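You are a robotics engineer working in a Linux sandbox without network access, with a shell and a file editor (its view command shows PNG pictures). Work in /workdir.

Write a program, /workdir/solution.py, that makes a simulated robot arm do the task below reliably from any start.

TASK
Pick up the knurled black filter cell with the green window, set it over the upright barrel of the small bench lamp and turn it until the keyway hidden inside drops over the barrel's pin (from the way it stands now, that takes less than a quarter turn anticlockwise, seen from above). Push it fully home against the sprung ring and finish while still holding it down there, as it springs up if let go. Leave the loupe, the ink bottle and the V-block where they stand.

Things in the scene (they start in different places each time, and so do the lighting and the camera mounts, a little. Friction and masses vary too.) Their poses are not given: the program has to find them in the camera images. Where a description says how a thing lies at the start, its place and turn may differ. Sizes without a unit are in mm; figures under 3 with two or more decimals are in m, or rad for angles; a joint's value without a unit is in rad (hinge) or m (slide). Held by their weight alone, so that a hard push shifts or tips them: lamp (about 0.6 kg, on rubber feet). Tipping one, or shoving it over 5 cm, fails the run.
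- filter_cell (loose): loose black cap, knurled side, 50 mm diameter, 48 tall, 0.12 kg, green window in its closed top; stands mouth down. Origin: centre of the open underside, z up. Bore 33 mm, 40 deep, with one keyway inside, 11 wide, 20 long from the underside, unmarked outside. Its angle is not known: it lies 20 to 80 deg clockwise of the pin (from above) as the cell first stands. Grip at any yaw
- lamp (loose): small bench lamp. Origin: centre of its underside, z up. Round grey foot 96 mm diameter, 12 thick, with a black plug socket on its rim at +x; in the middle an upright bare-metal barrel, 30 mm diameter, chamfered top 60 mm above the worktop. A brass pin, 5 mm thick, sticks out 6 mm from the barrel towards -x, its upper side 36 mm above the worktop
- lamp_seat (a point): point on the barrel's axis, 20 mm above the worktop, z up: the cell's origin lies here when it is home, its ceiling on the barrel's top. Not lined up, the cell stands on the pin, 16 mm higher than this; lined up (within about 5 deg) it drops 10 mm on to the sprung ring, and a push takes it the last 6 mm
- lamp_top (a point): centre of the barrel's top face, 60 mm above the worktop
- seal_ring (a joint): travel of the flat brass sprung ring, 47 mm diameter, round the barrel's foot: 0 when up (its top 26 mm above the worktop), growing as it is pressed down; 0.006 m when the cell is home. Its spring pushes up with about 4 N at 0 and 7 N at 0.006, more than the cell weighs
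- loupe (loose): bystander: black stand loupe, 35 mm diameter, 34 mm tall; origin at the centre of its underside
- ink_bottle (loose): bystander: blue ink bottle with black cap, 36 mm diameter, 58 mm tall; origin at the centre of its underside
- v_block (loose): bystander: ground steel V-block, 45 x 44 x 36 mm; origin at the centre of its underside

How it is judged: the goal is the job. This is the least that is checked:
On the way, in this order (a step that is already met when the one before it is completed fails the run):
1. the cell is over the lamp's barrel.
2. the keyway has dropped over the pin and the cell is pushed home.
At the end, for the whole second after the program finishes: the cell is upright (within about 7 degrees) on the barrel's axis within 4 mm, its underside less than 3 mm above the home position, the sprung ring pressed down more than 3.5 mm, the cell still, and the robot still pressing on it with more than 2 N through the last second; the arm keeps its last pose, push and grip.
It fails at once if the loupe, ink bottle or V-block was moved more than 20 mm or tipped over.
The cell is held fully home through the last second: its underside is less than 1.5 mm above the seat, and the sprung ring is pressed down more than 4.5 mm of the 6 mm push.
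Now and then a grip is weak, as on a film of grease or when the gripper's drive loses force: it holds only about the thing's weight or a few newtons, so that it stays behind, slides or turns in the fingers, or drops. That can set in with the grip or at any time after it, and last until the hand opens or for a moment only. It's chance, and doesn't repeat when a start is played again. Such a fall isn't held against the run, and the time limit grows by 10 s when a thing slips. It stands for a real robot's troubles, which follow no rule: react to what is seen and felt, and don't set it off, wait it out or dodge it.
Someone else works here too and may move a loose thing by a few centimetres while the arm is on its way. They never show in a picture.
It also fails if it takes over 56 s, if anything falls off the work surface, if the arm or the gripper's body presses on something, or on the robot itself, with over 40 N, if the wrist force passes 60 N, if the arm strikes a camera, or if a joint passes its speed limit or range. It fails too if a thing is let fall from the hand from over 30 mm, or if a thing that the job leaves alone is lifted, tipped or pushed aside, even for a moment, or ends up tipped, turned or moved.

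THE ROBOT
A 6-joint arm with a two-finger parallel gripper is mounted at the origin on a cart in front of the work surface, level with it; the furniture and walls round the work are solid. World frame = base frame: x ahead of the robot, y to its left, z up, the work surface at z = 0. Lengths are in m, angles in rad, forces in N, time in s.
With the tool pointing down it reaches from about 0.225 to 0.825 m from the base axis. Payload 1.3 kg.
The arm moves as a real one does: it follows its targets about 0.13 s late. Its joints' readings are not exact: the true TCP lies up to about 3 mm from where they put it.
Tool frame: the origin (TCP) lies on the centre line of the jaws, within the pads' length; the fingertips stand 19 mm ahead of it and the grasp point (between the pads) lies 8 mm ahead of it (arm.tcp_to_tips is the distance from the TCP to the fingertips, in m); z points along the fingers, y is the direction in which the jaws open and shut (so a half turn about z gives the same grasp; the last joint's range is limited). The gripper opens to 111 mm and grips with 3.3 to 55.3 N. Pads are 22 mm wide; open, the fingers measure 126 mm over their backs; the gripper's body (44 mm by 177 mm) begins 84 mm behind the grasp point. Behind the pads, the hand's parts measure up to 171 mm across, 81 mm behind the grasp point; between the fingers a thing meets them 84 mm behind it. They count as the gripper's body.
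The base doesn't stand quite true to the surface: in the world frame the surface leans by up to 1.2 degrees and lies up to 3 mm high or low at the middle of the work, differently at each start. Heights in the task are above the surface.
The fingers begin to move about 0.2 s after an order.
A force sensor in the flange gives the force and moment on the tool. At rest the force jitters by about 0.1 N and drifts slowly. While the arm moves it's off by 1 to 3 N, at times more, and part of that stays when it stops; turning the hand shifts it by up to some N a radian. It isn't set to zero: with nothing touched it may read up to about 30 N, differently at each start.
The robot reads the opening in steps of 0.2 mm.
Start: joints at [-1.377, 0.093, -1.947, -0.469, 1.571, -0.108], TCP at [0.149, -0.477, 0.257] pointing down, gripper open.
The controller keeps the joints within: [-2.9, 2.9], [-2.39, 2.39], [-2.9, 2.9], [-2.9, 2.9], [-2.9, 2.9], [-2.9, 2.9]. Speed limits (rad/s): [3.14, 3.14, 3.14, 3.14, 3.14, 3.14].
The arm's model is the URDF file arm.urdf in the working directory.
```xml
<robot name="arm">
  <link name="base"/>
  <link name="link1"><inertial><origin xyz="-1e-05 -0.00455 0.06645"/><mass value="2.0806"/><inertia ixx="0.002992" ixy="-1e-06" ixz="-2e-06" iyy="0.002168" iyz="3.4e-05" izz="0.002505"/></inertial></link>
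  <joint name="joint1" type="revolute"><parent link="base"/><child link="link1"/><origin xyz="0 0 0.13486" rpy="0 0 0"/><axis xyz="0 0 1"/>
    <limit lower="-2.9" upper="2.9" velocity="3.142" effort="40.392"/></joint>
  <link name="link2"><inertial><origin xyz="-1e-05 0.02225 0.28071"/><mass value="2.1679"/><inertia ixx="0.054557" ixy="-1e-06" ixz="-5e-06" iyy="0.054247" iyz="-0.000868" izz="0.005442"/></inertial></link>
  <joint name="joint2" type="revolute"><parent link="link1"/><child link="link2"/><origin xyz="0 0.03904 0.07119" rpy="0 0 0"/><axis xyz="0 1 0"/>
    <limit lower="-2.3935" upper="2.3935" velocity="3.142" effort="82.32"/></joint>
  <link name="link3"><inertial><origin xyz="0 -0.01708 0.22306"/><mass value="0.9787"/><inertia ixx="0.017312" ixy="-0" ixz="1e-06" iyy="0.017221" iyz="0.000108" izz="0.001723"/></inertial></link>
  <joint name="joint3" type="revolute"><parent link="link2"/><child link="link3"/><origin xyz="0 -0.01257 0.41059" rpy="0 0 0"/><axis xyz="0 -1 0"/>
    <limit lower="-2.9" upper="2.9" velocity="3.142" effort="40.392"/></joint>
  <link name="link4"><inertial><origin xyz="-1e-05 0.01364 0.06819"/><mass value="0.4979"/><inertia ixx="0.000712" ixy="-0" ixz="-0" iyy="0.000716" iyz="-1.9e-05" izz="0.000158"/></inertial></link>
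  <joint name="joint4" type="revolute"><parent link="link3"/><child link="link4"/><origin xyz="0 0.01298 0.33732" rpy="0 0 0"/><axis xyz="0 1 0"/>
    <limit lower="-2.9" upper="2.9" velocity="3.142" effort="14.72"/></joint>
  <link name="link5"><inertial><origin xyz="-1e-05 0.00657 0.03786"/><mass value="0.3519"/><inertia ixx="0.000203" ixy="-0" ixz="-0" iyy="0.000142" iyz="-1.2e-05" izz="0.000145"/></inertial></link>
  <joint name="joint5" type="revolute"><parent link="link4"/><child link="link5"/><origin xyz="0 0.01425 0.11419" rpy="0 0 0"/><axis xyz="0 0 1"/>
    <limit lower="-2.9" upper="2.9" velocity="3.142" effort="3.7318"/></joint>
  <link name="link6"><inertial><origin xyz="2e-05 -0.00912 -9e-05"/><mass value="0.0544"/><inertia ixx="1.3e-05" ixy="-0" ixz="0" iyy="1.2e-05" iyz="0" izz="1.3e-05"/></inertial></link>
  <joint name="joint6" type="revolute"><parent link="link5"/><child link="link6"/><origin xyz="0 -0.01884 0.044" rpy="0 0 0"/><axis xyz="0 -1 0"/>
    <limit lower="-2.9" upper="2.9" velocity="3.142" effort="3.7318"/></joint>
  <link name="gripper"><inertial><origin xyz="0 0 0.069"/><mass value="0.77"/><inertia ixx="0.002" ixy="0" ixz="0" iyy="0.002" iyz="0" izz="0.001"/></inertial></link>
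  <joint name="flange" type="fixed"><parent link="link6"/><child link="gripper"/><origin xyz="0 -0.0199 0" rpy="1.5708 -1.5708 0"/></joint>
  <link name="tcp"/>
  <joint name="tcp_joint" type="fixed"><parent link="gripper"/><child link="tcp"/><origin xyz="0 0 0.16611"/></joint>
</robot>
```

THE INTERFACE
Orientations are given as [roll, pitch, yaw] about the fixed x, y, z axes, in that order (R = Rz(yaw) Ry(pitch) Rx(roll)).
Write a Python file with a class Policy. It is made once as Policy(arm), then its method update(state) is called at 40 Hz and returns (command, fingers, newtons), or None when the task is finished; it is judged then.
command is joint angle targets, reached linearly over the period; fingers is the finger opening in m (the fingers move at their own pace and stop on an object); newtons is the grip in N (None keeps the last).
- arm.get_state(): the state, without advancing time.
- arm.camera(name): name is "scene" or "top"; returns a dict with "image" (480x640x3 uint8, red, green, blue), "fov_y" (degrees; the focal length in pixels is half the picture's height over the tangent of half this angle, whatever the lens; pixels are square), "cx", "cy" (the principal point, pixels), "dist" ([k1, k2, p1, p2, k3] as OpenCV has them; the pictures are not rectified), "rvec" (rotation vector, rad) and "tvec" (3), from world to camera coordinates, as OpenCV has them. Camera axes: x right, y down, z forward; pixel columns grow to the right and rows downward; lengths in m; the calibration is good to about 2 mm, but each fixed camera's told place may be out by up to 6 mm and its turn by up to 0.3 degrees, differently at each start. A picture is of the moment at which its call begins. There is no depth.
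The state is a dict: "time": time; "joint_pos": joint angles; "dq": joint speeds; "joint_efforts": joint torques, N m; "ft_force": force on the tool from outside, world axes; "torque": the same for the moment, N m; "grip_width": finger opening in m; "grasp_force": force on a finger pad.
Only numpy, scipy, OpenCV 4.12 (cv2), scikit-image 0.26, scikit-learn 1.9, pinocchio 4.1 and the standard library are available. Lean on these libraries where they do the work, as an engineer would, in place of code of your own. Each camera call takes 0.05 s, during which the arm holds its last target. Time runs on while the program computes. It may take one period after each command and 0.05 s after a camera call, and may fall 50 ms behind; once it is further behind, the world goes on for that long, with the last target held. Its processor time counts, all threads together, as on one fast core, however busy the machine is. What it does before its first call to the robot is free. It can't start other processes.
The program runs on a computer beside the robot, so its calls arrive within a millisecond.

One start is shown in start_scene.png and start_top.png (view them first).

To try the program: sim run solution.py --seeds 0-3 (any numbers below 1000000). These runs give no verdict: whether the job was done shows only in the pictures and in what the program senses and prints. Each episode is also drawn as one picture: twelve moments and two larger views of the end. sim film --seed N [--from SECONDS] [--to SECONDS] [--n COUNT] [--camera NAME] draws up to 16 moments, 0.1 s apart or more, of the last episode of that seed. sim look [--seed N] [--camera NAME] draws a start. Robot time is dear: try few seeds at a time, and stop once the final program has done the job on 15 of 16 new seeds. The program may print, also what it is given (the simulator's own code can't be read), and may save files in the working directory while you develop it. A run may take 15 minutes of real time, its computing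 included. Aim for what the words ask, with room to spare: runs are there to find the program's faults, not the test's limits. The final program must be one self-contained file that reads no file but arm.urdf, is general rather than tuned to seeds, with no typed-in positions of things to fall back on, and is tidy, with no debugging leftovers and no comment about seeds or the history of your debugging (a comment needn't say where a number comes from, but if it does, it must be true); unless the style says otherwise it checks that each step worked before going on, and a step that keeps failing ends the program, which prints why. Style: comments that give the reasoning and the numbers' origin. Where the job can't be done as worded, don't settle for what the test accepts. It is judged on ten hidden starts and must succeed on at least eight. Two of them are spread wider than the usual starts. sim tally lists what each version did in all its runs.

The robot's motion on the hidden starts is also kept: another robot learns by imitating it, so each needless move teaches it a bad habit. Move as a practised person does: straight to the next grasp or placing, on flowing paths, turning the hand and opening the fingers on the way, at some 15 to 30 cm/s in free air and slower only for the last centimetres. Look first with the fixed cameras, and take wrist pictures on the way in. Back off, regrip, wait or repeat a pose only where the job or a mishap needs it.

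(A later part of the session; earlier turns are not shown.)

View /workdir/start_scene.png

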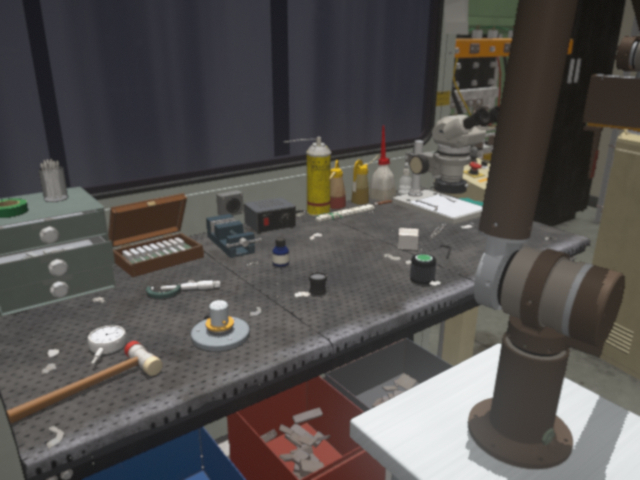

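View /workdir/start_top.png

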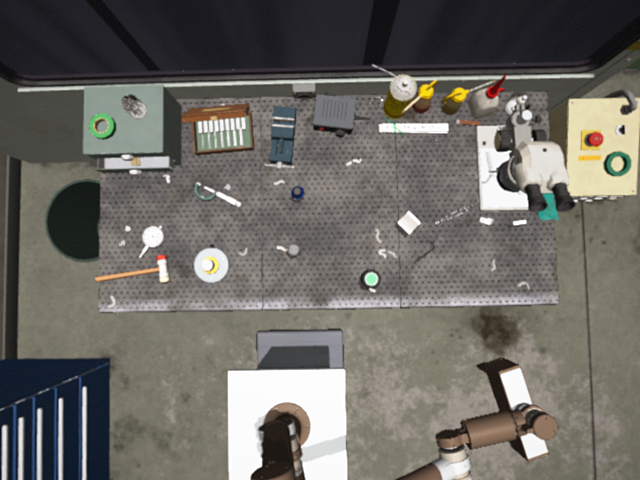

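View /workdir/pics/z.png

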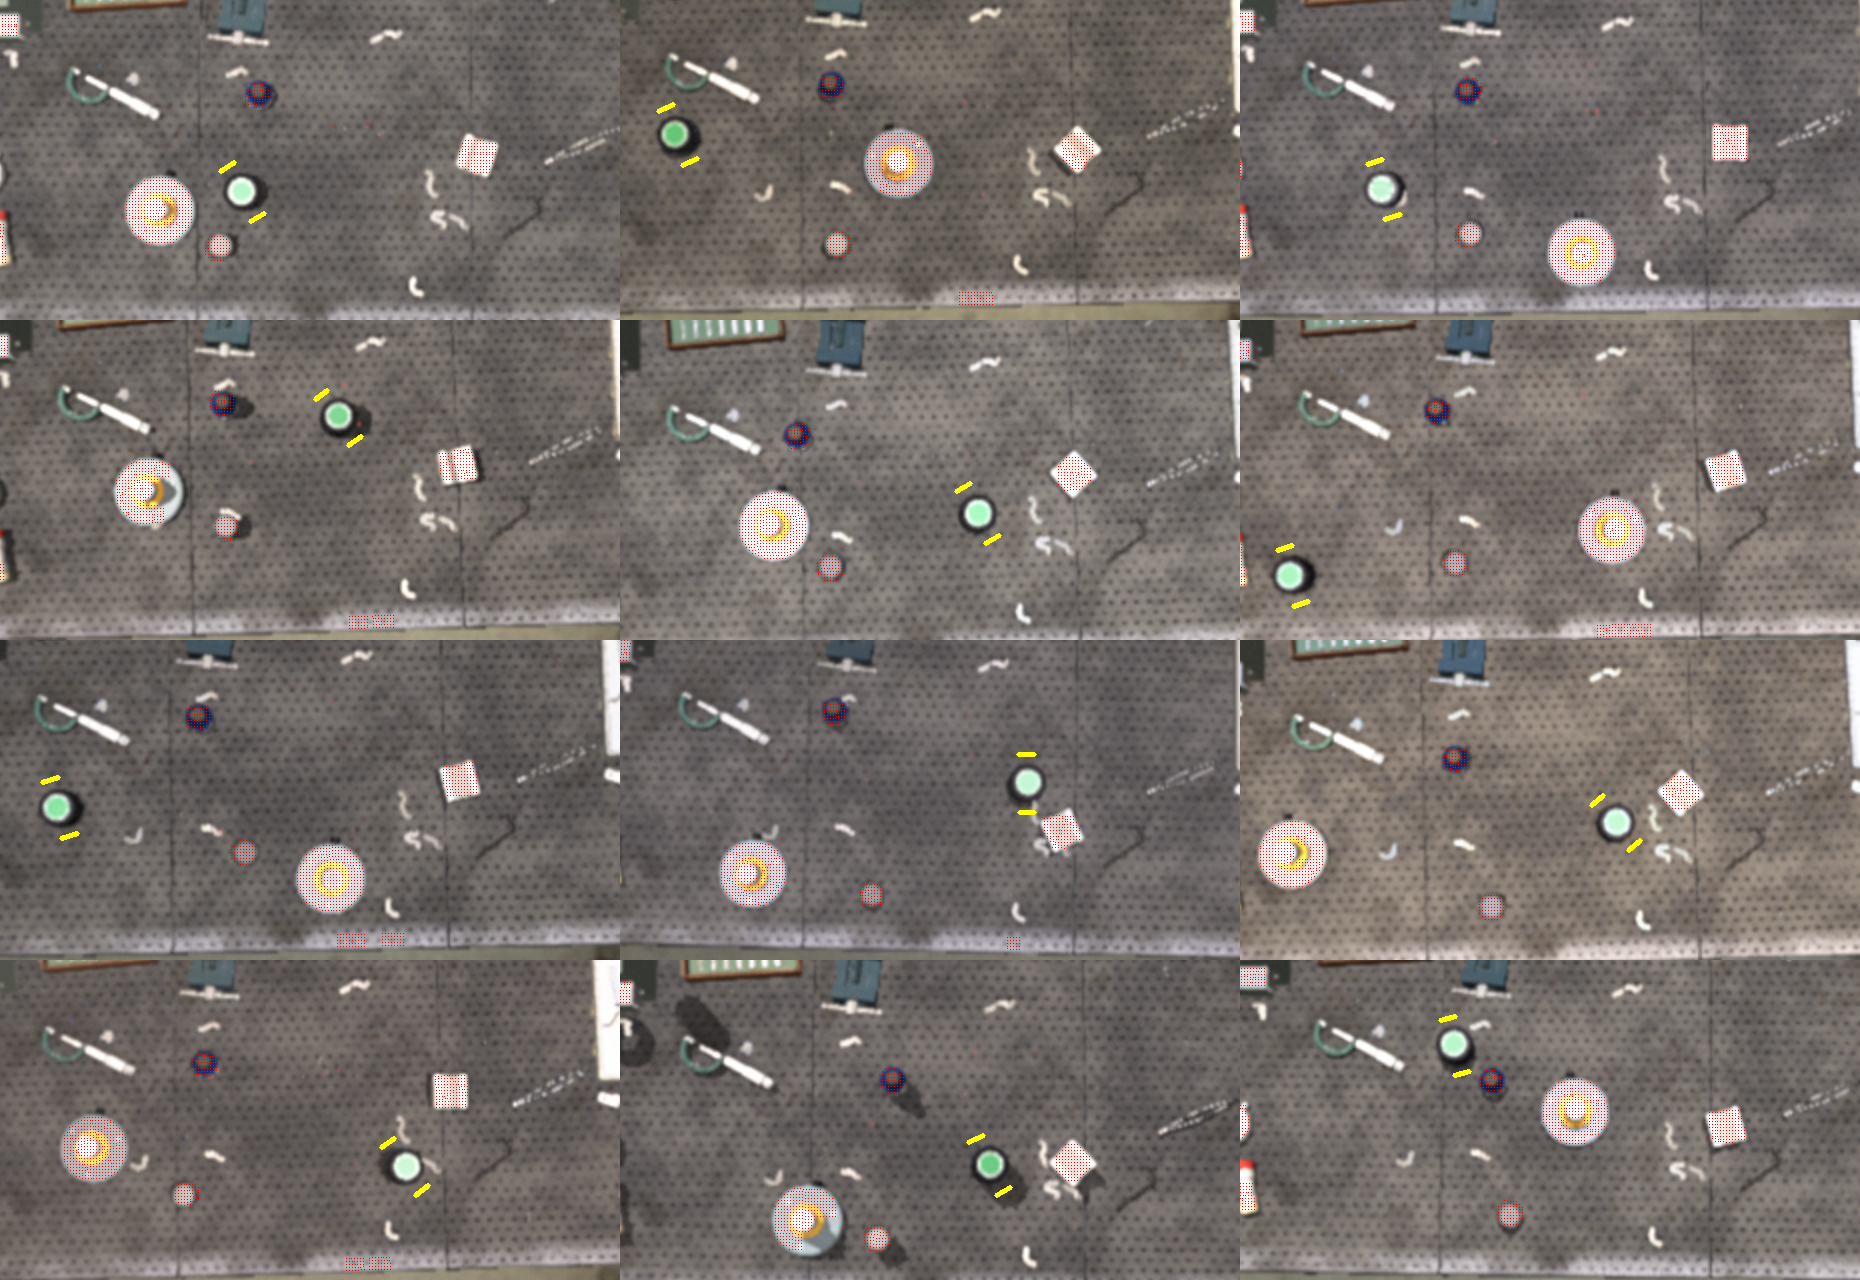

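```bash
cd /workdir; python3 - <<'E'
s=open('solution.py').read()
s=s.replace('''        pose, jacobian = self.robot.pose(joints), self.robot.jacobian(joints)
        A = np.zeros((3, len(self.x)))
        A[:, self.slot["joints"]] = jacobian[:3] - pin.skew(height * UP) @ jacobian[3:]
        if held:
            A[:, self.slot["held"]] = turned(pose[3])
        return A, pose[:3] + height * UP
''','''        pose, jacobian = self.robot.pose(joints), self.robot.jacobian(joints)
        offset = -height * self.robot.frame(joints).rotation[:, 2]
        A = np.zeros((3, len(self.x)))
        A[:, self.slot["joints"]] = jacobian[:3] - pin.skew(offset) @ jacobian[3:]
        if held:
            A[:, self.slot["held"]] = turned(pose[3])
        return A, pose[:3] + offset
''').replace("0.166, (0.0215, 0.084)","0.163, (0.0215, 0.0843)")
open('solution.py','w').write(s)
E
cat > dev/wrap.py <<'E'

import pickle as _pk, sys as _sys, os as _os, time as _time
_Base=Policy
def _f(v): return np.round(np.array(v)*1e3,1)
class Policy(_Base):
    def __init__(s,arm):
        super().__init__(arm);s.L=[];s.V=[];s.extra=None;s.ev=[]
    def say(s,*a): s.ev.append('%.2f '%s.now+' '.join(map(str,a)))
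    def picture(s,n):
        v=super().picture(n);s.V.append((s.now,v.name,v.rgb,v.joints,v.K,v.dist,v.rvec,v.tvec));return v
    def track(s,n,v,*a):
        b=s.place(n);r=super().track(n,v,*a);d=s.place(n)-b
        s.say('track',n,v.name,r,_f(d), 'MOVED' if np.linalg.norm(d)>.005 else '');return r
    def sight_hand(s,v):
        e=s.survey.apparent(v,s.survey.value(s.survey.on_hand(v.joints,BACK_H)));r=find_back(v,e,s.robot.pose(v.joints)[3]) if 0 else None
        x=s.survey.x.copy();super().sight_hand(v)
        s.say('hand',_f(s.survey.apparent(v,s.survey.value(s.survey.on_hand(v.joints,BACK_H)))-e))
    def window_in_hand(s,v):
        r=super().window_in_hand(v);s.say('window','None' if r[0] is None else '',_f(r[1]),'held',_f(s.survey['held']),'h',_f(s.height()),'F %.1f'%s.push,'yaw %.0f'%np.degrees(s.pose[3]));return r
    def update(s,st):
        if s.extra is None:
            r=super().update(st)
            g=s.job;names=[]
            while g is not None and g.gi_frame is not None:
                names.append(g.gi_code.co_name);g=g.gi_yieldfrom
            names=[n for n in names if n not in('tick','until','feel','look')]
            s.L.append((names[-1] if names else 'end',st,s.path.at(s.now),s.pose.copy(),s.tare.copy(),s.height() if 'held' in s.survey.slot else 0))
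            if r is not None: s.last=r;return r
            s.extra=0;s.say('END h',_f(s.height()) if 'held' in s.survey.slot else None)
        s.extra+=1;s.sense(st)
        s.L.append(('hold',st,s.path.at(s.now),s.pose.copy(),s.tare.copy(),s.L[-1][5]))
        if s.extra<HOLD: return s.last
        s.picture('scene')
        print('\n'.join(e for e in s.ev if VERBOSE or 'MOVED' in e or 'END' in e or 'None' in e or 'scene False' in e))
        _pk.dump((s.L,s.V,s.ev),open('logs/r%03d.pkl'%len(_os.listdir('logs')),'wb'));print('log',len(_os.listdir('logs'))-1)
E
cat > dev/go.sh <<'E'
#!/bin/bash
cd /workdir; (cat solution.py; echo "VERBOSE=${2:-1};HOLD=${3:-40}"; cat dev/wrap.py; [ -n "$4" ] && cat $4) > dev/dbg.py; sim run dev/dbg.py --seeds $1
E
chmod +x dev/go.sh
cat > dev/p2.py <<'E'
import sys;sys.path.insert(0,'dev')
from plot import *
import pickle
L,V,ev=pickle.load(open('logs/r%03d.pkl'%int(sys.argv[1]),'rb'))
if len(sys.argv)>2: L=[l for l in L if float(sys.argv[2])<l[1]['time']<float(sys.argv[3])]
t=np.array([l[1]['time'] for l in L]);g=lambda k:np.array([l[1][k] for l in L]);C=np.array([l[2] for l in L]);A=np.array([l[3] for l in L]);T=np.array([l[4] for l in L]);T[(T==0).all(1)]=T[(T!=0).any(1)][0]
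mk=[(t[i],L[i][0]) for i in range(len(L)) if i==0 or L[i][0]!=L[i-1][0]]
v=np.gradient(A,t,axis=0)
plot(t,[('z',np.c_[C[:,2],A[:,2]]),('v',v[:,:3]),('err mm',np.clip((A-C)[:,:3]*1e3,-4,4)),('F',g('ft_force')-T[:,:3]),('M',g('torque')-T[:,3:]),('w, gf',np.c_[g('grip_width')*1e3,g('grasp_force')]),('yaw',np.degrees(np.c_[C[:,3],A[:,3]])),('h',np.clip([l[5]*1e3 for l in L],-5,25))],'pics/p.png',mk,H=150)
E
dev/go.sh 0-1; python3 dev/p2.py 1
```

View /workdir/pics/p.png

```text
seed 0: ran (12.5 s)
  peaks (forces smoothed over 0.04 s; joint_speed as a share of its limit): {'wrist_N': 11.65, 'joint_speed': 0.26}
  printed:
    The cell is home and is held down with 14 N.
    0.00 hand [-0.5  0.   0.1]
    1.77 track cell top True [0. 0. 0.] 
    2.38 track cell scene True [0. 0. 0.] 
    2.73 track cell scene True [0. 0. 0.] 
    2.92 hand [ 2.5 -1.8 -0. ]
    3.30 track cell scene True [0. 0. 0.] 
    4.20 window  0.6 held [-0.2  0.   8.6] h 4.2 F -2.4 yaw -58
    4.30 track lamp top True [0. 0. 0.] 
    5.05 track lamp scene True [0. 0. 0.] 
    5.05 window  1.1 held [-0.  -0.1  8.9] h 55.2 F -1.8 yaw -58
    5.15 hand [ 0.7 -0.1  0.2]
    7.58 window  0.5 held [-0.2 -0.1  9.2] h 9.1 F 0.8 yaw -58
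    10.18 window  0.6 held [-0.2 -0.1  9.3] h 2.7 F 14.0 yaw -59
    10.18 END h 2.8
    log 1
seed 1: ran (15.95 s)
  peaks (forces smoothed over 0.04 s; joint_speed as a share of its limit): {'wrist_N': 12.35, 'joint_speed': 0.4}
  printed:
    The lamp is hard to make out; going by where it was last seen.
    The cell is home and is held down with 14 N.
    0.00 hand [-5.1  5.8 -0.8]
    2.58 track cell top True [0. 0. 0.] 
    3.17 track cell scene True [0. 0. 0.] 
    3.52 track cell scene True [0. 0. 0.] 
    3.73 hand [ 0.9 -0.6 -0.1]
    4.10 track cell scene True [0. 0. 0.] 
    5.00 window  -0.1 held [0.3 0.  8.7] h 4.4 F -2.1 yaw -66
    5.75 track lamp top True [0. 0. 0.] 
    6.50 track lamp scene False [0. 0. 0.] 
    6.50 window  -1.8 held [ 0.3 -0.   8.7] h 56.3 F -0.4 yaw -67
    6.60 hand [-0.1 -0.  -0. ]
    8.38 window  -0.6 held [0.2 0.  7.8] h 18.4 F 7.6 yaw -67
    11.55 window  -0.3 held [0.1 0.1 7.6] h 9.0 F 0.7 yaw -3
    13.62 window  -0.0 held [0.2 0.1 7.6] h 2.6 F 13.8 yaw -3
    13.62 END h 2.5
    log 2
seed 0 drawn, picture: /workdir/pics/film_15_0.png
seed 1 drawn, picture: /workdir/pics/film_15_1.png
2 run
numpy/lib/_function_base_impl.py:1309: RuntimeWarning: divide by zero encountered in divide
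  a = -(dx2) / (dx1 * (dx1 + dx2))
numpy/lib/_function_base_impl.py:1310: RuntimeWarning: divide by zero encountered in divide
  b = (dx2 - dx1) / (dx1 * dx2)
numpy/lib/_function_base_impl.py:1311: RuntimeWarning: divide by zero encountered in divide
  c = dx1 / (dx2 * (dx1 + dx2))
numpy/lib/_function_base_impl.py:1317: RuntimeWarning: invalid value encountered in add
  out[tuple(slice1)] = a * f[tuple(slice2)] + b * f[tuple(slice3)] \
/workdir/dev/plot.py:13: RuntimeWarning: invalid value encountered in cast
  cv2.polylines(im,[np.c_[X(t),H-8-(Y[:,k]-lo)/(hi-lo)*(H-20)].astype(np.int32)],False,[(0,0,255),(0,150,0),(255,0,0),(0,0,0)][k%4],1,cv2.LINE_AA)
```

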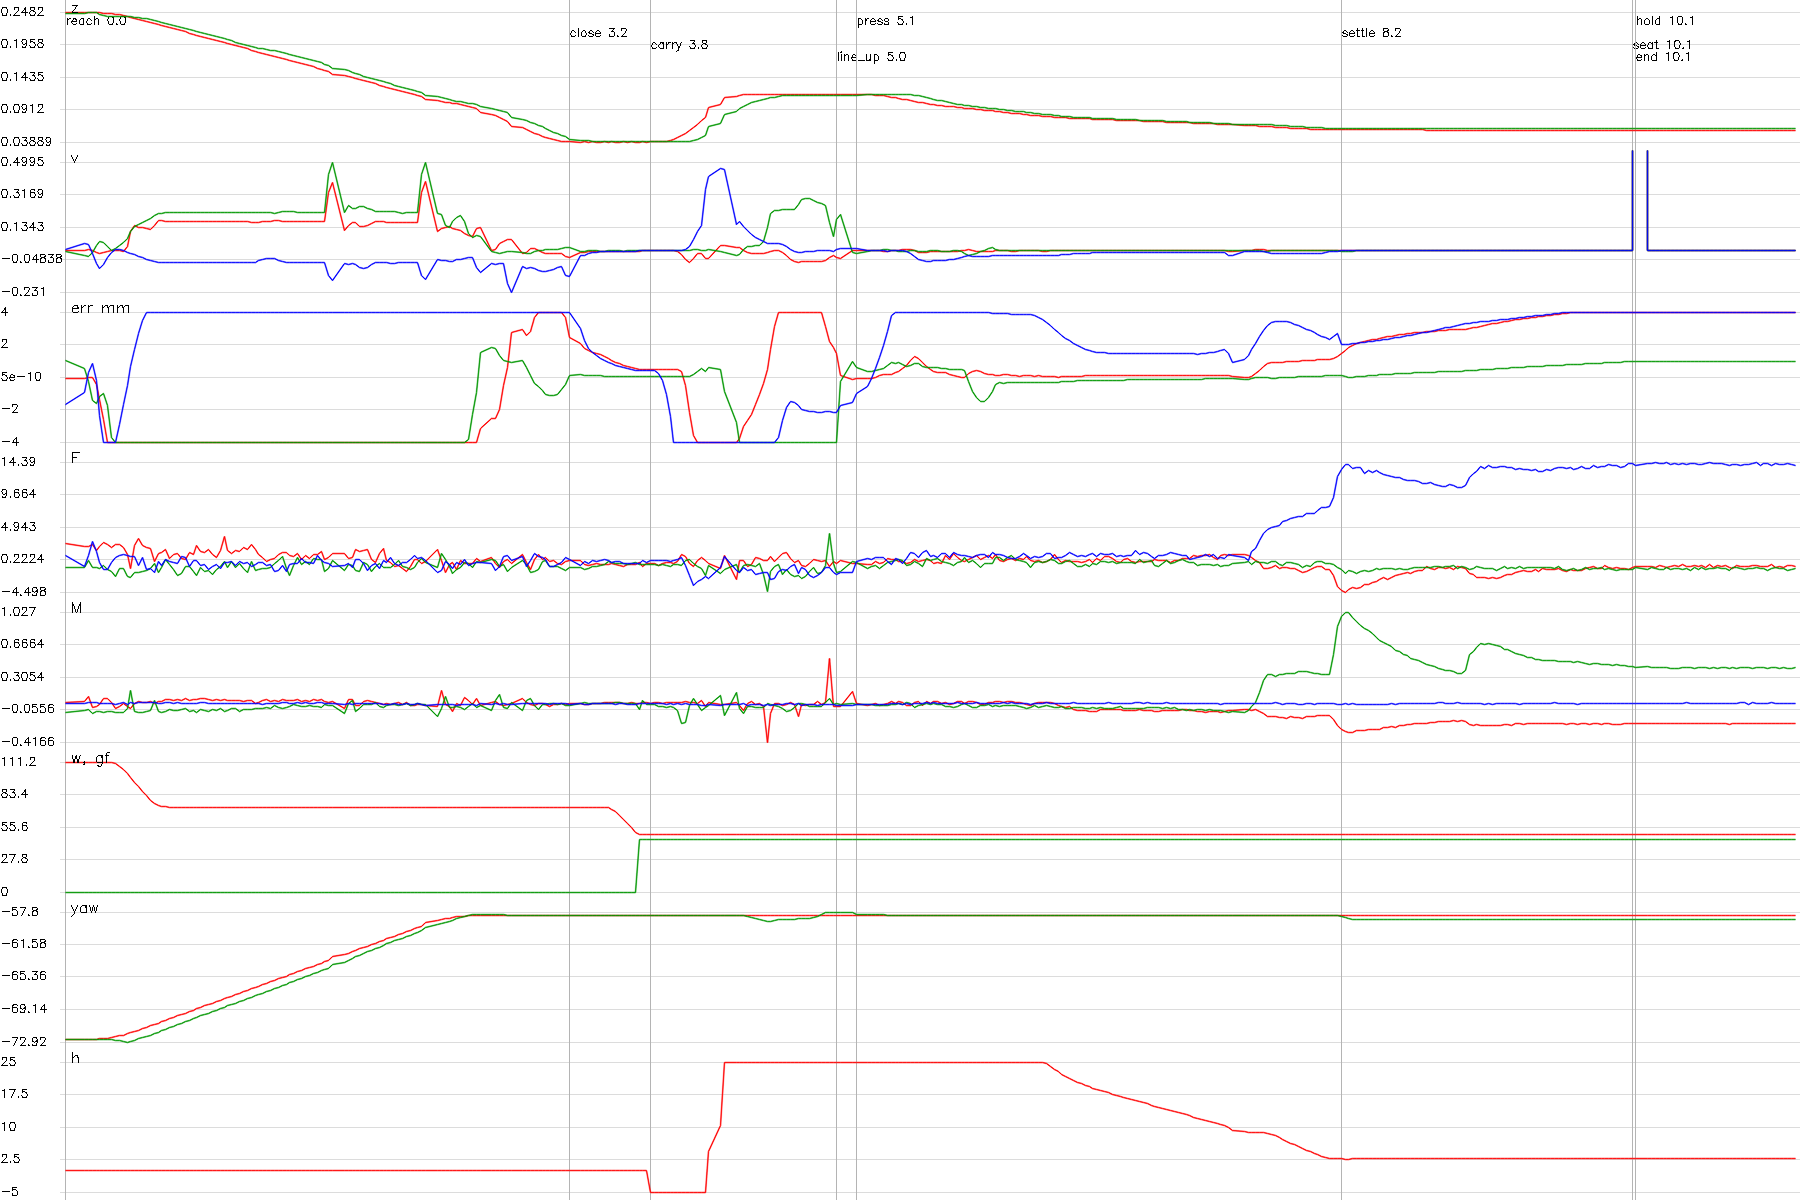

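```bash
cd /workdir; python3 - <<'E'
s=open('dev/p2.py').read()
s=s.replace("if len(sys.argv)>2","L=[l for i,l in enumerate(L) if i==0 or l[1]['time']>L[i-1][1]['time']]\nsys.path.insert(0,'.');from solution import Robot;R=Robot()\nif len(sys.argv)>2").replace("A=np.array([l[3] for l in L])","A=np.array([R.pose(l[1]['joint_pos']) for l in L])").replace("v=np.gradient(A,t,axis=0)","v=np.array([R.jacobian(l[1]['joint_pos'])@l[1]['dq'] for l in L])")
open('dev/p2.py','w').write(s)
E
cat > dev/views.py <<'E'
import sys;sys.path.insert(0,'.')
import pickle,cv2,numpy as np
from solution import *
def load(i):
    L,V,ev=pickle.load(open('logs/r%03d.pkl'%int(i),'rb'));out=[]
    for t,n,rgb,q,K,dist,rv,tv in V:
        v=View(n,dict(image=rgb,fov_y=np.degrees(2*np.arctan(240/K[0,0])),cx=K[0,2],cy=K[1,2],dist=dist,rvec=rv,tvec=tv),q);v.t=t;out.append(v)
    return L,out,ev
if __name__=='__main__':
    R=Robot();rows=[]
    for i in sys.argv[1:]:
        L,V,ev=load(i);r=[]
        for v in [v for v in V if v.name=='scene'][2:]:
            u=v.project(R.pose(v.joints)[:3]-[0,0,.035]);im=cv2.getRectSubPix(v.rgb[...,::-1].copy(),(80,110),tuple(map(float,u)))
            im=cv2.resize((255*(im/255)**.7).astype('u1'),None,fx=3,fy=3,interpolation=cv2.INTER_CUBIC);cv2.putText(im,'%s %.1f'%(i,v.t),(2,14),0,.5,(0,255,255));r.append(im)
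        r+=[r[0]*0]*(-len(r)%8)
        rows+=[np.hstack(r[k:k+8]) for k in range(0,len(r),8)]
    cv2.imwrite('pics/z.png',np.vstack(rows))
E
python3 dev/views.py 1 2; python3 dev/p2.py 2
```

View /workdir/pics/z.png

View /workdir/pics/p.png

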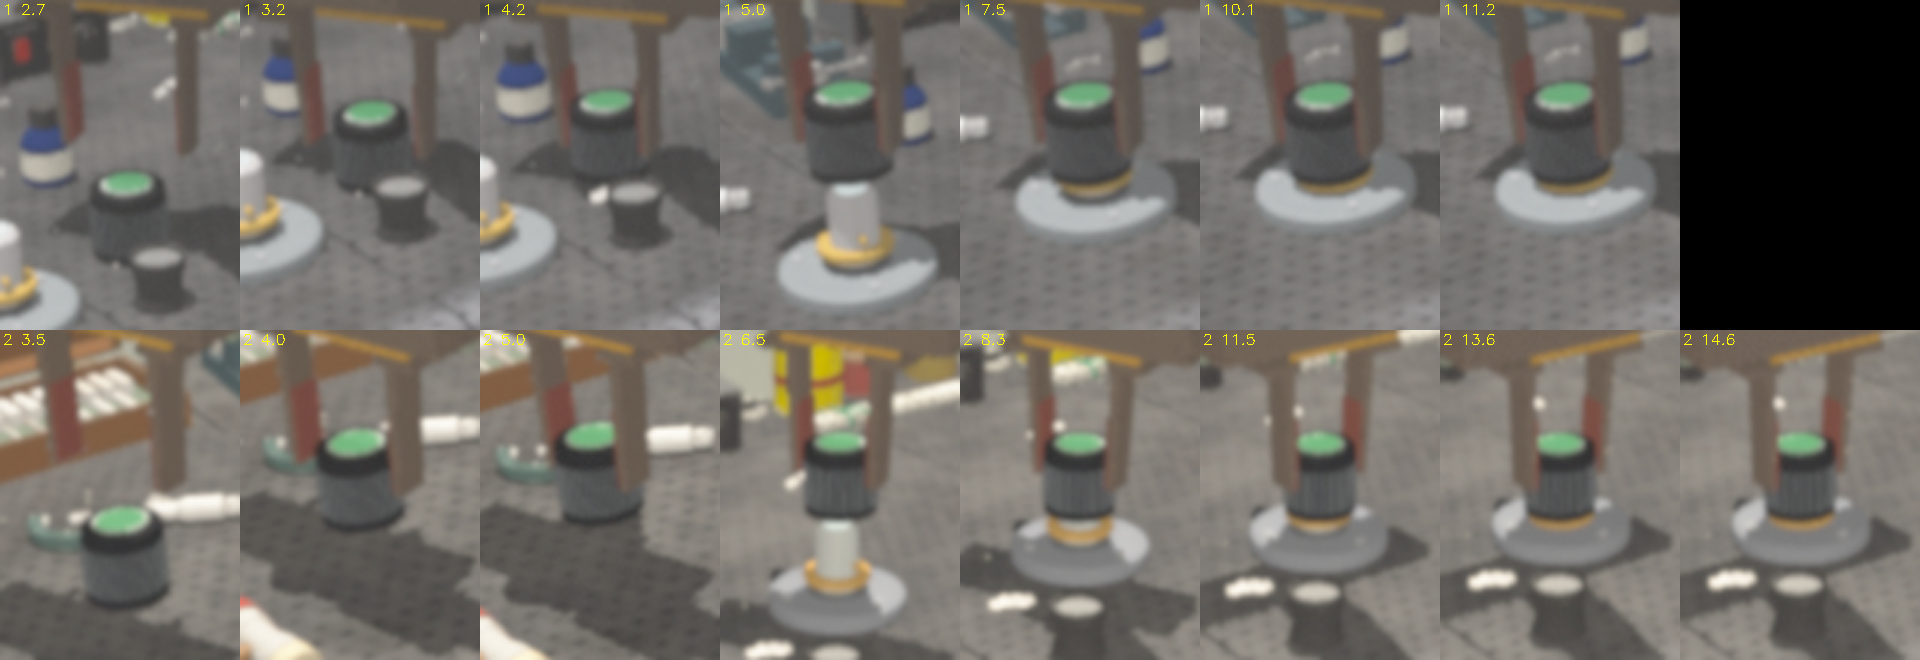

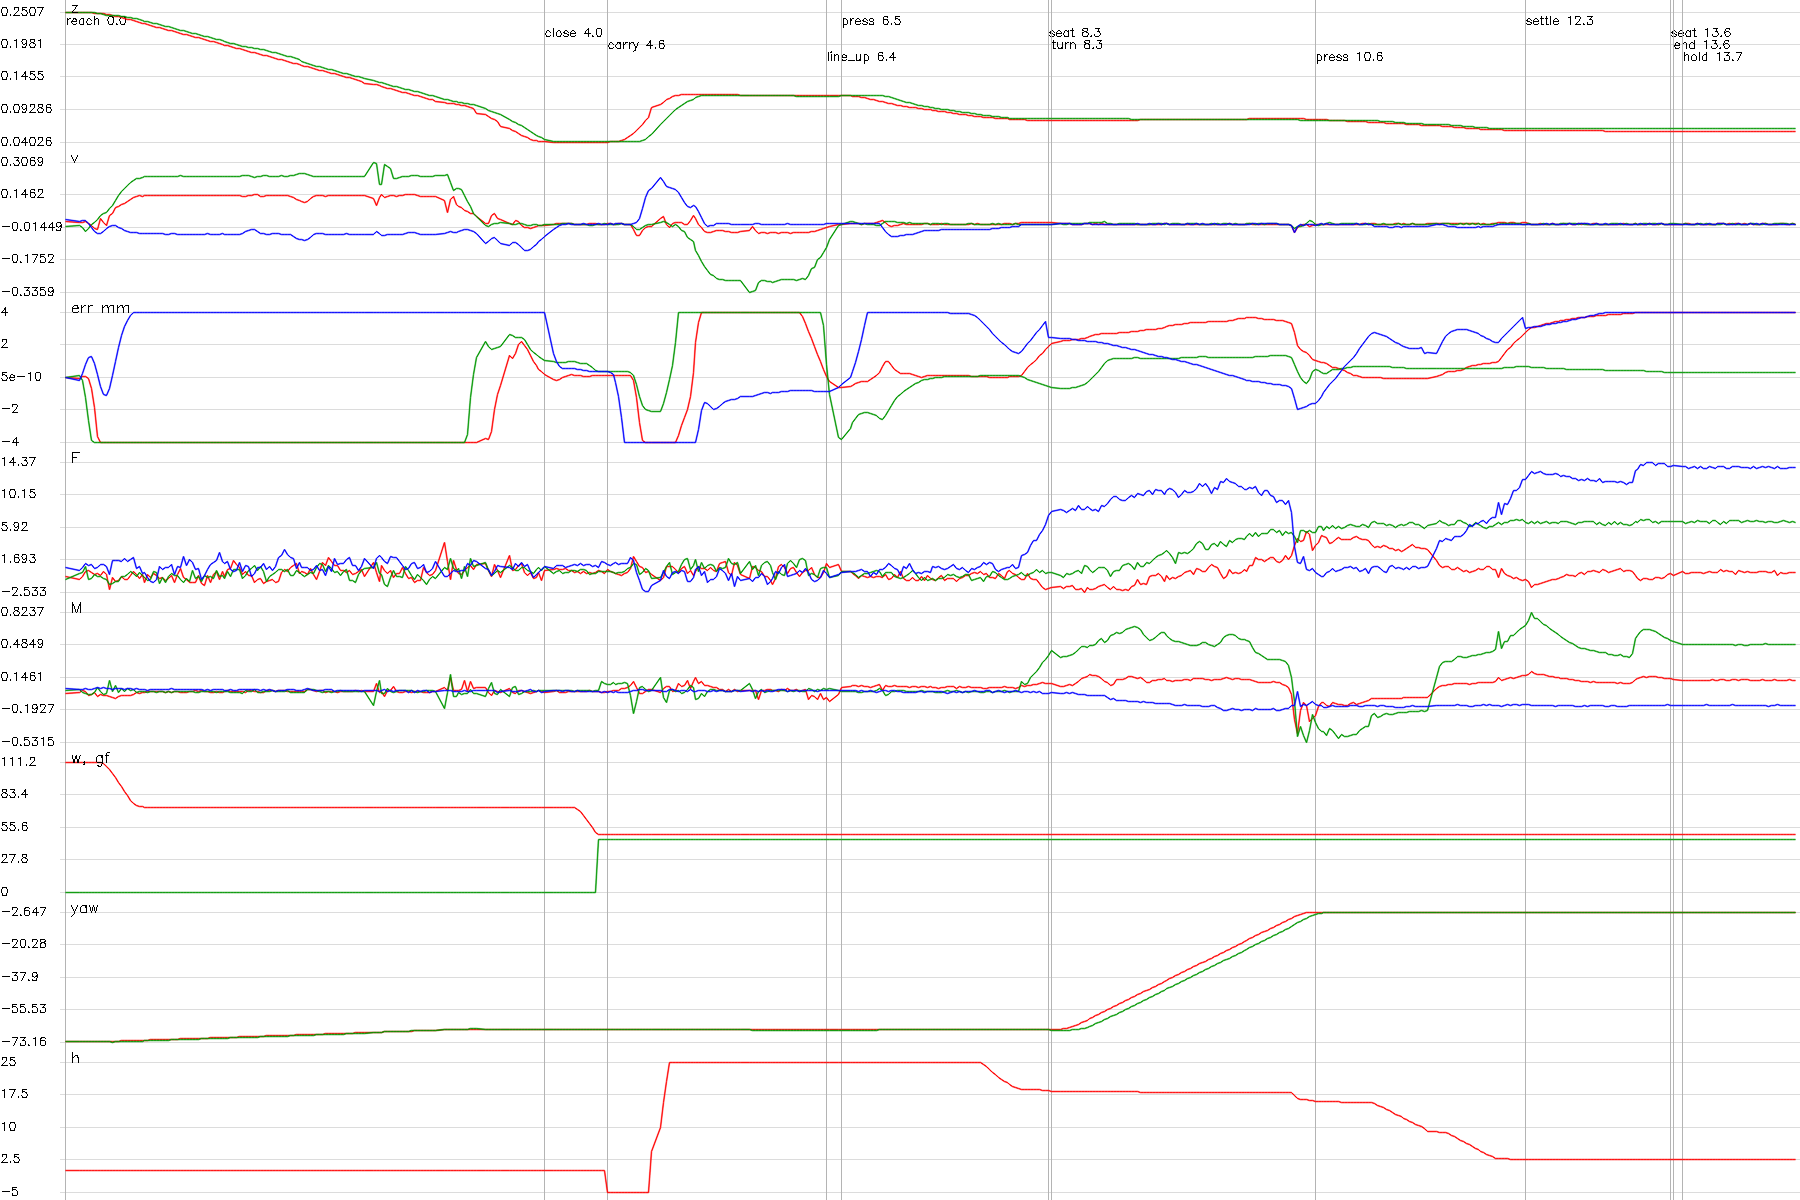

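```bash
cd /workdir; cat > dev/t4.py <<'E'
import sys;sys.path[:0]=['.','dev']
from views import *
import glob
def ring(view,c):
    c=c.copy();ray=view.eye-c;ray[2]=0;ray/=np.linalg.norm(ray)
    sp=SPOKES[SPOKES@ray>-.35]
    for reach in(4,1): c,sh=fit_outline(view,c,.0235*sp,sp,(.7,.3,-1),reach)
    return c,sh
def cent(view,c):
    u=view.project(c);h=22;u0=u.round().astype(int);p=view.rgb[u0[1]-h:u0[1]+h+1,u0[0]-h:u0[0]+h+1].astype(float)
    b=(p@[.7,.3,-1])/(p[...,0]+20);w=np.clip((b-.2)/.15,0,1);Y,X=np.mgrid[-h:h+1,-h:h+1]
    return view.on_plane(u0+np.array([(w*X).sum(),(w*Y).sum()])/w.sum(),c[2])
def rel(view,d): return (d@turned(view.azimuth(BENCH))*1e3)[:2].round(1)
for fn in sorted(glob.glob('data/*.pkl')):
    d=pickle.load(open(fn,'rb'));v=View('scene',d['scene'][0],None);f=find_foot(v,BENCH+.012*UP,BENCH_HALF)
    c=f+.011*UP;r,sh=ring(v,c);R=turned(v.azimuth(c));print(fn,((r-c)@R*1e3).round(1),round(sh,2),((cent(v,c)-c)@R*1e3).round(1))
for i in (1,2):
    L,V,ev=load(i);V=[v for v in V if v.name=='scene'];f=find_foot(V[0],BENCH+.012*UP,BENCH_HALF);c=f+.011*UP;R=turned(V[0].azimuth(c))
    for v in V:
        r,sh=ring(v,c);print(i,round(v.t,1),((r-c)@R*1e3).round(1),round(sh,2),((cent(v,c)-c)@R*1e3).round(1))
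E
python3 dev/t4.py
```

```text
data/s000.pkl [ 4.5 -0.2  0. ] 1.0 [-2.4  0.2  0. ]
data/s001.pkl [1.8 0.3 0. ] 0.86 [-1.2 -0.2  0. ]
data/s002.pkl [ 4.1 -0.4  0. ] 0.95 [-1.  -0.5  0. ]
data/s003.pkl [ 1.3 -0.3  0. ] 1.0 [-3.4 -0.1  0. ]
data/s004.pkl [5.  0.4 0. ] 1.0 [-1.3  0.1  0. ]
data/s005.pkl [ 6.2 -0.2  0. ] 1.0 [ 1.2 -0.3  0. ]
data/s006.pkl [ 5.5 -0.3  0. ] 0.97 [ 0.1 -0.7  0. ]
data/s007.pkl [3.4 0.  0. ] 0.97 [-2.5 -0.3  0. ]
data/s008.pkl [5.3 0.2 0. ] 0.86 [-1.8 -0.3  0. ]
data/s009.pkl [ 4.2 -0.1  0. ] 1.0 [-1.8 -0.4  0. ]
data/s010.pkl [ 0.9 -0.1  0. ] 0.97 [-3.6 -0.1  0. ]
data/s011.pkl [ 3.4 -0.2  0. ] 0.97 [ 0.1 -0.1  0. ]
1 0.0 [ 4.7 -0.2  0. ] 0.97 [-2.4  0.1  0. ]
1 2.3 [ 4.5 -0.2  0. ] 0.97 [-2.4  0.1  0. ]
1 2.7 [ 4.3 -0.2  0. ] 0.97 [-2.4  0.1  0. ]
1 3.2 [ 4.5 -0.2  0. ] 0.95 [-2.4  0.1  0. ]
1 4.2 [ 4.5 -0.2  0. ] 0.97 [-2.4  0.1  0. ]
1 5.0 [ 3.5 -0.6  0. ] 0.97 [-2.5  1.1  0. ]
1 7.5 [-0.  -0.4  0. ] 0.95 [-9.8 -1.3  0. ]
1 10.1 [-9.5 -0.4  0. ] 0.92 [-17.4  -0.6   0. ]
1 11.2 [-9.8 -0.4  0. ] 0.92 [-17.7  -0.8   0. ]
2 0.0 [ 2.   0.4 -0. ] 0.86 [-1.2 -0.3  0. ]
2 3.1 [2.1 0.4 0. ] 0.95 [-1.2 -0.2  0. ]
2 3.5 [2.  0.4 0. ] 0.92 [-1.2 -0.2  0. ]
2 4.0 [2.  0.3 0. ] 0.89 [-1.2 -0.2  0. ]
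2 5.0 [1.9 0.4 0. ] 0.92 [-1.2 -0.2  0. ]
2 6.5 [-0.9  0.4  0. ] 0.89 [-1.8 -0.3 -0. ]
2 8.3 [-0.5  0.4  0. ] 0.92 [1.5 0.  0. ]
2 11.5 [-4.8 -0.3  0. ] 0.95 [ 8.6 -1.   0. ]
2 13.6 [-15.6   0.    0. ] 0.92 [ 5.8 -2.8 -0. ]
2 14.6 [-15.6   0.1   0. ] 0.92 [ 5.8 -2.8  0. ]
```

```bash
cd /workdir; python3 - <<'E'
s=open('solution.py').read()
def rep(a,b):
    global s
    assert s.count(a)==1,(s.count(a),a)
    s=s.replace(a,b)
a=s.index('def find_foot');b=s.index('def find_back')
s=s[:a]+'''def spot_lamp(view, around, half):
    """Roughly, the centre of the lamp's brass ring in the level plane through `around`, or None."""
    plan = Plan(view, around, half)
    brass = np.minimum(plan.r, plan.g) - plan.b
    # A brass ring on a plain disc that is hardly darker than the bench, even in shadow.
    centre, score = plan.peak(np.minimum(
        ring_mean(brass, 0.015, 0.024) - ring_mean(np.abs(brass), 0.032, 0.044),
        30 + ring_mean(plan.grey, 0.032, 0.044) - ring_mean(plan.grey, 0.052, 0.060)))
    return centre if score > 10 else None


def find_foot(view, around, half):
    """The lamp from above: the centre of its foot's outline, or None."""
    lift = (RING_H - FOOT_H) * UP
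    centre = spot_lamp(view, around + lift, half)
    if centre is None:
        return None
    centre = centre - lift
    for reach in (4, 1):
        centre, share = fit_outline(view, centre, FOOT_R * SPOKES, SPOKES, GREY, reach)
    return centre if share > 0.8 else None


def find_ring(view, around, half):
    """The lamp from the side: the centroid of its brass, or None.

    The hand's shadow can wipe out the foot's outline, but it leaves the hue as it is.
    """
    centre = spot_lamp(view, around, half)
    if centre is None:
        return None
    rim = view.project(centre + 0.032 * SPOKES)
    (left, top), (right, bottom) = rim.min(axis=0).astype(int).clip(3) - 3, rim.max(axis=0).astype(int) + 4
    r, g, b = np.moveaxis(view.rgb[top:bottom, left:right].astype(float), 2, 0)
    # Brass scores about 0.45 here; the fingers and warmly lit greys stay under 0.15.
    brass = cv2.moments(np.clip(((np.minimum(r, g) - b) / (r + 20) - 0.16) / 0.12, 0, 1))
    if brass["m00"] < 25:
        return None
    return view.on_plane(np.array([left + brass["m10"] / brass["m00"], top + brass["m01"] / brass["m00"]]),
                         centre[2])


'''+s[b:]
rep('''BACK_H, BACK_HALF''','''WINDOW_H = 0.049                                  # the window's seeming height on the cell
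RING_H = 0.021                                    # that of the ring's brass, seen from the side
BACK_H, BACK_HALF''')
rep('''    THINGS = {"cell": (find_window, CELL_H), "lamp": (find_foot, FOOT_H)}

''','')
rep('''def find_obstacles(''','''# What each camera goes by to place a thing, and that mark's height above the bench.
MARKS = {("cell", "top"): (find_window, WINDOW_H), ("cell", "scene"): (find_window, WINDOW_H),
         ("lamp", "top"): (find_foot, FOOT_H), ("lamp", "scene"): (find_ring, RING_H)}


def find_obstacles(''')
a=s.index('        for name, (find, height) in self.THINGS');b=s.index('        self.obstacles = find_obs')
s=s[:a]+'''        for name in ("cell", "lamp"):
            for view in (top, self.side):
                find, height = MARKS[name, view.name]
                if name in self.sightings:
                    seen = find(view, self.survey.apparent(view, self.place(name, height)), 0.07)
                else:
                    seen = find(view, BENCH + height * UP, BENCH_HALF)
                    if seen is not None:
                        self.place_anew(name, seen)
                if seen is not None:
                    self.record(name, view, seen)
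            if name not in self.sightings:
                raise Failure("the %s is not to be seen" % name)
'''+s[b:]
rep('''    def record(self, name, view, seen):''','''    def place_anew(self, name, roughly):
        self.survey.add(name, roughly[:2], [0.05, 0.05])
        self.sightings[name] = {}

    def record(self, name, view, seen):''')
rep('self.THINGS[name][1]','MARKS[name, view.name][1]')
rep('self.THINGS[name]','MARKS[name, view.name]')
rep('''            self.survey.add(name, self.survey[name] + (seen - expected)[:2], [0.05, 0.05])
            self.sightings[name] = {}
''','''            self.place_anew(name, self.place(name) + seen - expected)
''')
rep('''        self.survey.add("cell", seen[:2], [0.05, 0.05])
        self.sightings["cell"] = {}
''','''        self.place_anew("cell", seen)
''')
i=s.index('class Policy');s=s[:i]+s[i:].replace('CELL_H','WINDOW_H')
rep("CELL_R, CELL_H = 0.025, 0.048","CELL_R = 0.025")
rep('''            self.path, self.command = Path(self.pose), np.array(state["joint_pos"])
''','''            self.path, self.command = Path(self.pose), self.robot.solve(self.pose, state["joint_pos"])
            self.lean = state["joint_pos"] - self.command
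''')
rep('''        return self.command, self.fingers, GRIP_FORCE''','''        self.lean = 0.9 * self.lean  # the hand starts a little off plumb; right it gently
        return self.command + self.lean, self.fingers, GRIP_FORCE''')
rep("self.path = self.command = self.state","self.path = self.command = self.lean = self.state")
rep('''        while steady < 10 and self.now < deadline and self.height() > -0.005:
            steady = steady + 1 if abs(self.push - HOLD_FORCE) < 2.5 else 0
            yield from self.feel(np.clip(GIVE * (HOLD_FORCE - self.push), -0.004, 0.004))''','''        while steady < 8 and self.now < deadline and self.height() > -0.005:
            steady = steady + 1 if -2 < self.push - HOLD_FORCE < 5 else 0
            self.path.base[2] -= PERIOD * np.clip(2 * GIVE * (HOLD_FORCE - self.push), -0.004, 0.008)
            yield from self.tick()''')
rep('''        # Take back the part of the command that the arm has not yet followed.
        self.path.hold(self.path.at(self.now) + [0, 0, speed * LAG * 0.7, 0])
''','''        # Short of home, take back most of the command that the arm has not yet followed.
        self.path.hold(self.path.at(self.now) + [0, 0, 0.7 * speed * LAG * (height > ON_RING), 0])
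''')
rep("TURN_STROKE = np.radians(100)  # the keyway is at most 80 degrees away","TURN_STROKE = np.radians(110)  # 80 degrees at most, unless the cell turned as it was gripped")
open('solution.py','w').write(s)
E
dev/go.sh 2-7 | grep -v -E "track .* True \[0. 0. 0.\]|drawn"
```

```text
seed 2: ran (13.12 s)
  peaks (forces smoothed over 0.04 s; joint_speed as a share of its limit): {'wrist_N': 15.24, 'joint_speed': 0.28}; upsets: ['filter_cell was moved 19 mm at 1.9 s']
  printed:
    The cell is home and is held down with 15 N.
    0.00 hand [ 0.7 -0.5 -0. ]
    2.33 track cell scene True [16.8 -8.9 -0.1] MOVED
    2.90 hand [ 2.1 -0.4  2.6]
    4.17 window  -0.6 held [-0.2  0.   8.7] h -0.7 F -2.9 yaw -56
    5.65 window  1.3 held [-0.8  0.   8.5] h 56.5 F -1.3 yaw -56
    5.75 hand [0.8 0.2 0.5]
    7.58 window  0.4 held [ 0.7 -0.   8.8] h 17.3 F 7.8 yaw -56
    9.60 window  0.5 held [ 1.  -0.   8.9] h 9.0 F 0.9 yaw -23
    10.80 window  0.2 held [ 1.4 -0.   8.9] h 1.7 F 15.1 yaw -22
    10.80 END h 1.8
    log 6
seed 3: ran (14.1 s)
  peaks (forces smoothed over 0.04 s; joint_speed as a share of its limit): {'wrist_N': 15.62, 'joint_speed': 0.27}; upsets: ['filter_cell was moved 25 mm at 2.0 s']
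  printed:
    The cell is home and is held down with 17 N.
    0.00 hand [-1.7 -5.1  2.6]
    2.15 track cell top True [-12.5  21.    0.1] MOVED
    2.75 track cell scene True [-0.   0.1 -0.2] 
    3.30 hand [2.  0.2 1.6]
    4.58 window  -0.6 held [-0.  -0.   8.5] h 5.9 F -1.1 yaw -72
    6.08 window  0.1 held [ 0.2 -0.1  8.4] h 55.7 F -1.0 yaw -72
    6.17 hand [-0.1  0.1 -0. ]
    8.22 window  0.3 held [ 0.3 -0.   8.4] h 15.2 F 7.0 yaw -72
    10.38 window  0.1 held [ 0.3 -0.   8.5] h 8.8 F 1.0 yaw -30
    11.78 window  0.2 held [-0.1 -0.1  8.4] h -0.3 F 16.7 yaw -30
    11.78 END h -0.2
    log 4
seed 4: ran (12.12 s)
  peaks (forces smoothed over 0.04 s; joint_speed as a share of its limit): {'wrist_N': 14.75, 'joint_speed': 0.23}
  printed:
    The cell is home and is held down with 16 N.
    0.00 hand [-6.7  4.3  0.4]
    2.52 hand [ 0.5 -2.1 -0.9]
    3.80 window  0.0 held [-0.4  0.   8.7] h 5.2 F -2.1 yaw -63
    5.20 window  -0.0 held [-0.4  0.   8.6] h 58.1 F -2.5 yaw -62
    5.30 hand [ 0.9 -0.7 -0.7]
    7.17 window  -0.0 held [-1.  -0.   8.7] h 17.3 F 7.0 yaw -62
    8.68 window  -0.1 held [-1.  -0.   8.7] h 9.1 F 0.4 yaw -41
    9.80 window  -0.1 held [-0.9  0.   8.7] h 1.6 F 16.3 yaw -41
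    9.80 END h 1.5
    log 3
seed 5: ran (15.37 s)
  peaks (forces smoothed over 0.04 s; joint_speed as a share of its limit): {'wrist_N': 15.86, 'joint_speed': 0.3}
  printed:
    The cell is home and is held down with 17 N.
    0.00 hand [-2.5  1.7  0. ]
    3.58 hand [ 3.1 -2.4 -2. ]
    4.85 window  0.6 held [ 0.4 -0.   8.7] h 9.6 F -3.1 yaw -73
    6.85 window  0.1 held [0.2 0.1 8.7] h 57.2 F -2.1 yaw -74
    6.95 hand [ 0.  0. -0.]
    9.12 window  0.3 held [0.2 0.1 8.6] h 14.5 F 7.4 yaw -74
    11.50 window  0.2 held [0.1 0.1 8.5] h 8.8 F 1.3 yaw -21
    13.05 window  0.2 held [0.  0.1 8.5] h -1.1 F 16.8 yaw -21
    13.05 END h -1.0
    log 5
seed 6: ran (13.05 s)
  peaks (forces smoothed over 0.04 s; joint_speed as a share of its limit): {'wrist_N': 16.2, 'joint_speed': 0.25}
  printed:
    The cell is home and is held down with 17 N.
    0.00 hand [-1.8 -3.2  1.8]
    2.52 hand [ 1.5 -0.   1.8]
    3.80 window  0.2 held [-0.4  0.   8.7] h 0.7 F -1.7 yaw -89
    5.65 window  0.9 held [-0.5  0.   8.8] h 56.7 F 0.2 yaw -89
    5.75 hand [-0.  -0.1 -0.3]
    7.55 window  0.5 held [-0.5  0.   9.4] h 18.1 F 8.1 yaw -89
    9.70 window  0.2 held [-0.5  0.   9.6] h 8.9 F -0.3 yaw -54
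    10.72 window  0.1 held [-0.3  0.1  9.5] h 2.5 F 16.9 yaw -54
    10.72 END h 2.5
    log 7
seed 7: ran (14.12 s)
  peaks (forces smoothed over 0.04 s; joint_speed as a share of its limit): {'wrist_N': 17.29, 'joint_speed': 0.25}
  printed:
    The cell is home and is held down with 17 N.
    0.00 hand [-0.5 -0.9  0.5]
    3.58 hand [ 0.6 -0.1  0.3]
    4.85 window  0.5 held [ 0.3 -0.   8.7] h 9.7 F -0.7 yaw -71
    6.62 window  -0.7 held [0.1 0.1 8.8] h 57.3 F -0.3 yaw -72
    6.72 hand [-0.2 -0.1 -0. ]
    8.72 window  -0.2 held [-0.   0.1  8.4] h 15.7 F 7.6 yaw -71
    10.45 window  -0.1 held [-0.   0.1  8.4] h 8.8 F 0.4 yaw -43
    11.80 window  0.1 held [0.2 0.1 8.4] h -0.1 F 17.3 yaw -43
    11.80 END h -0.1
    log 8
6 run
```

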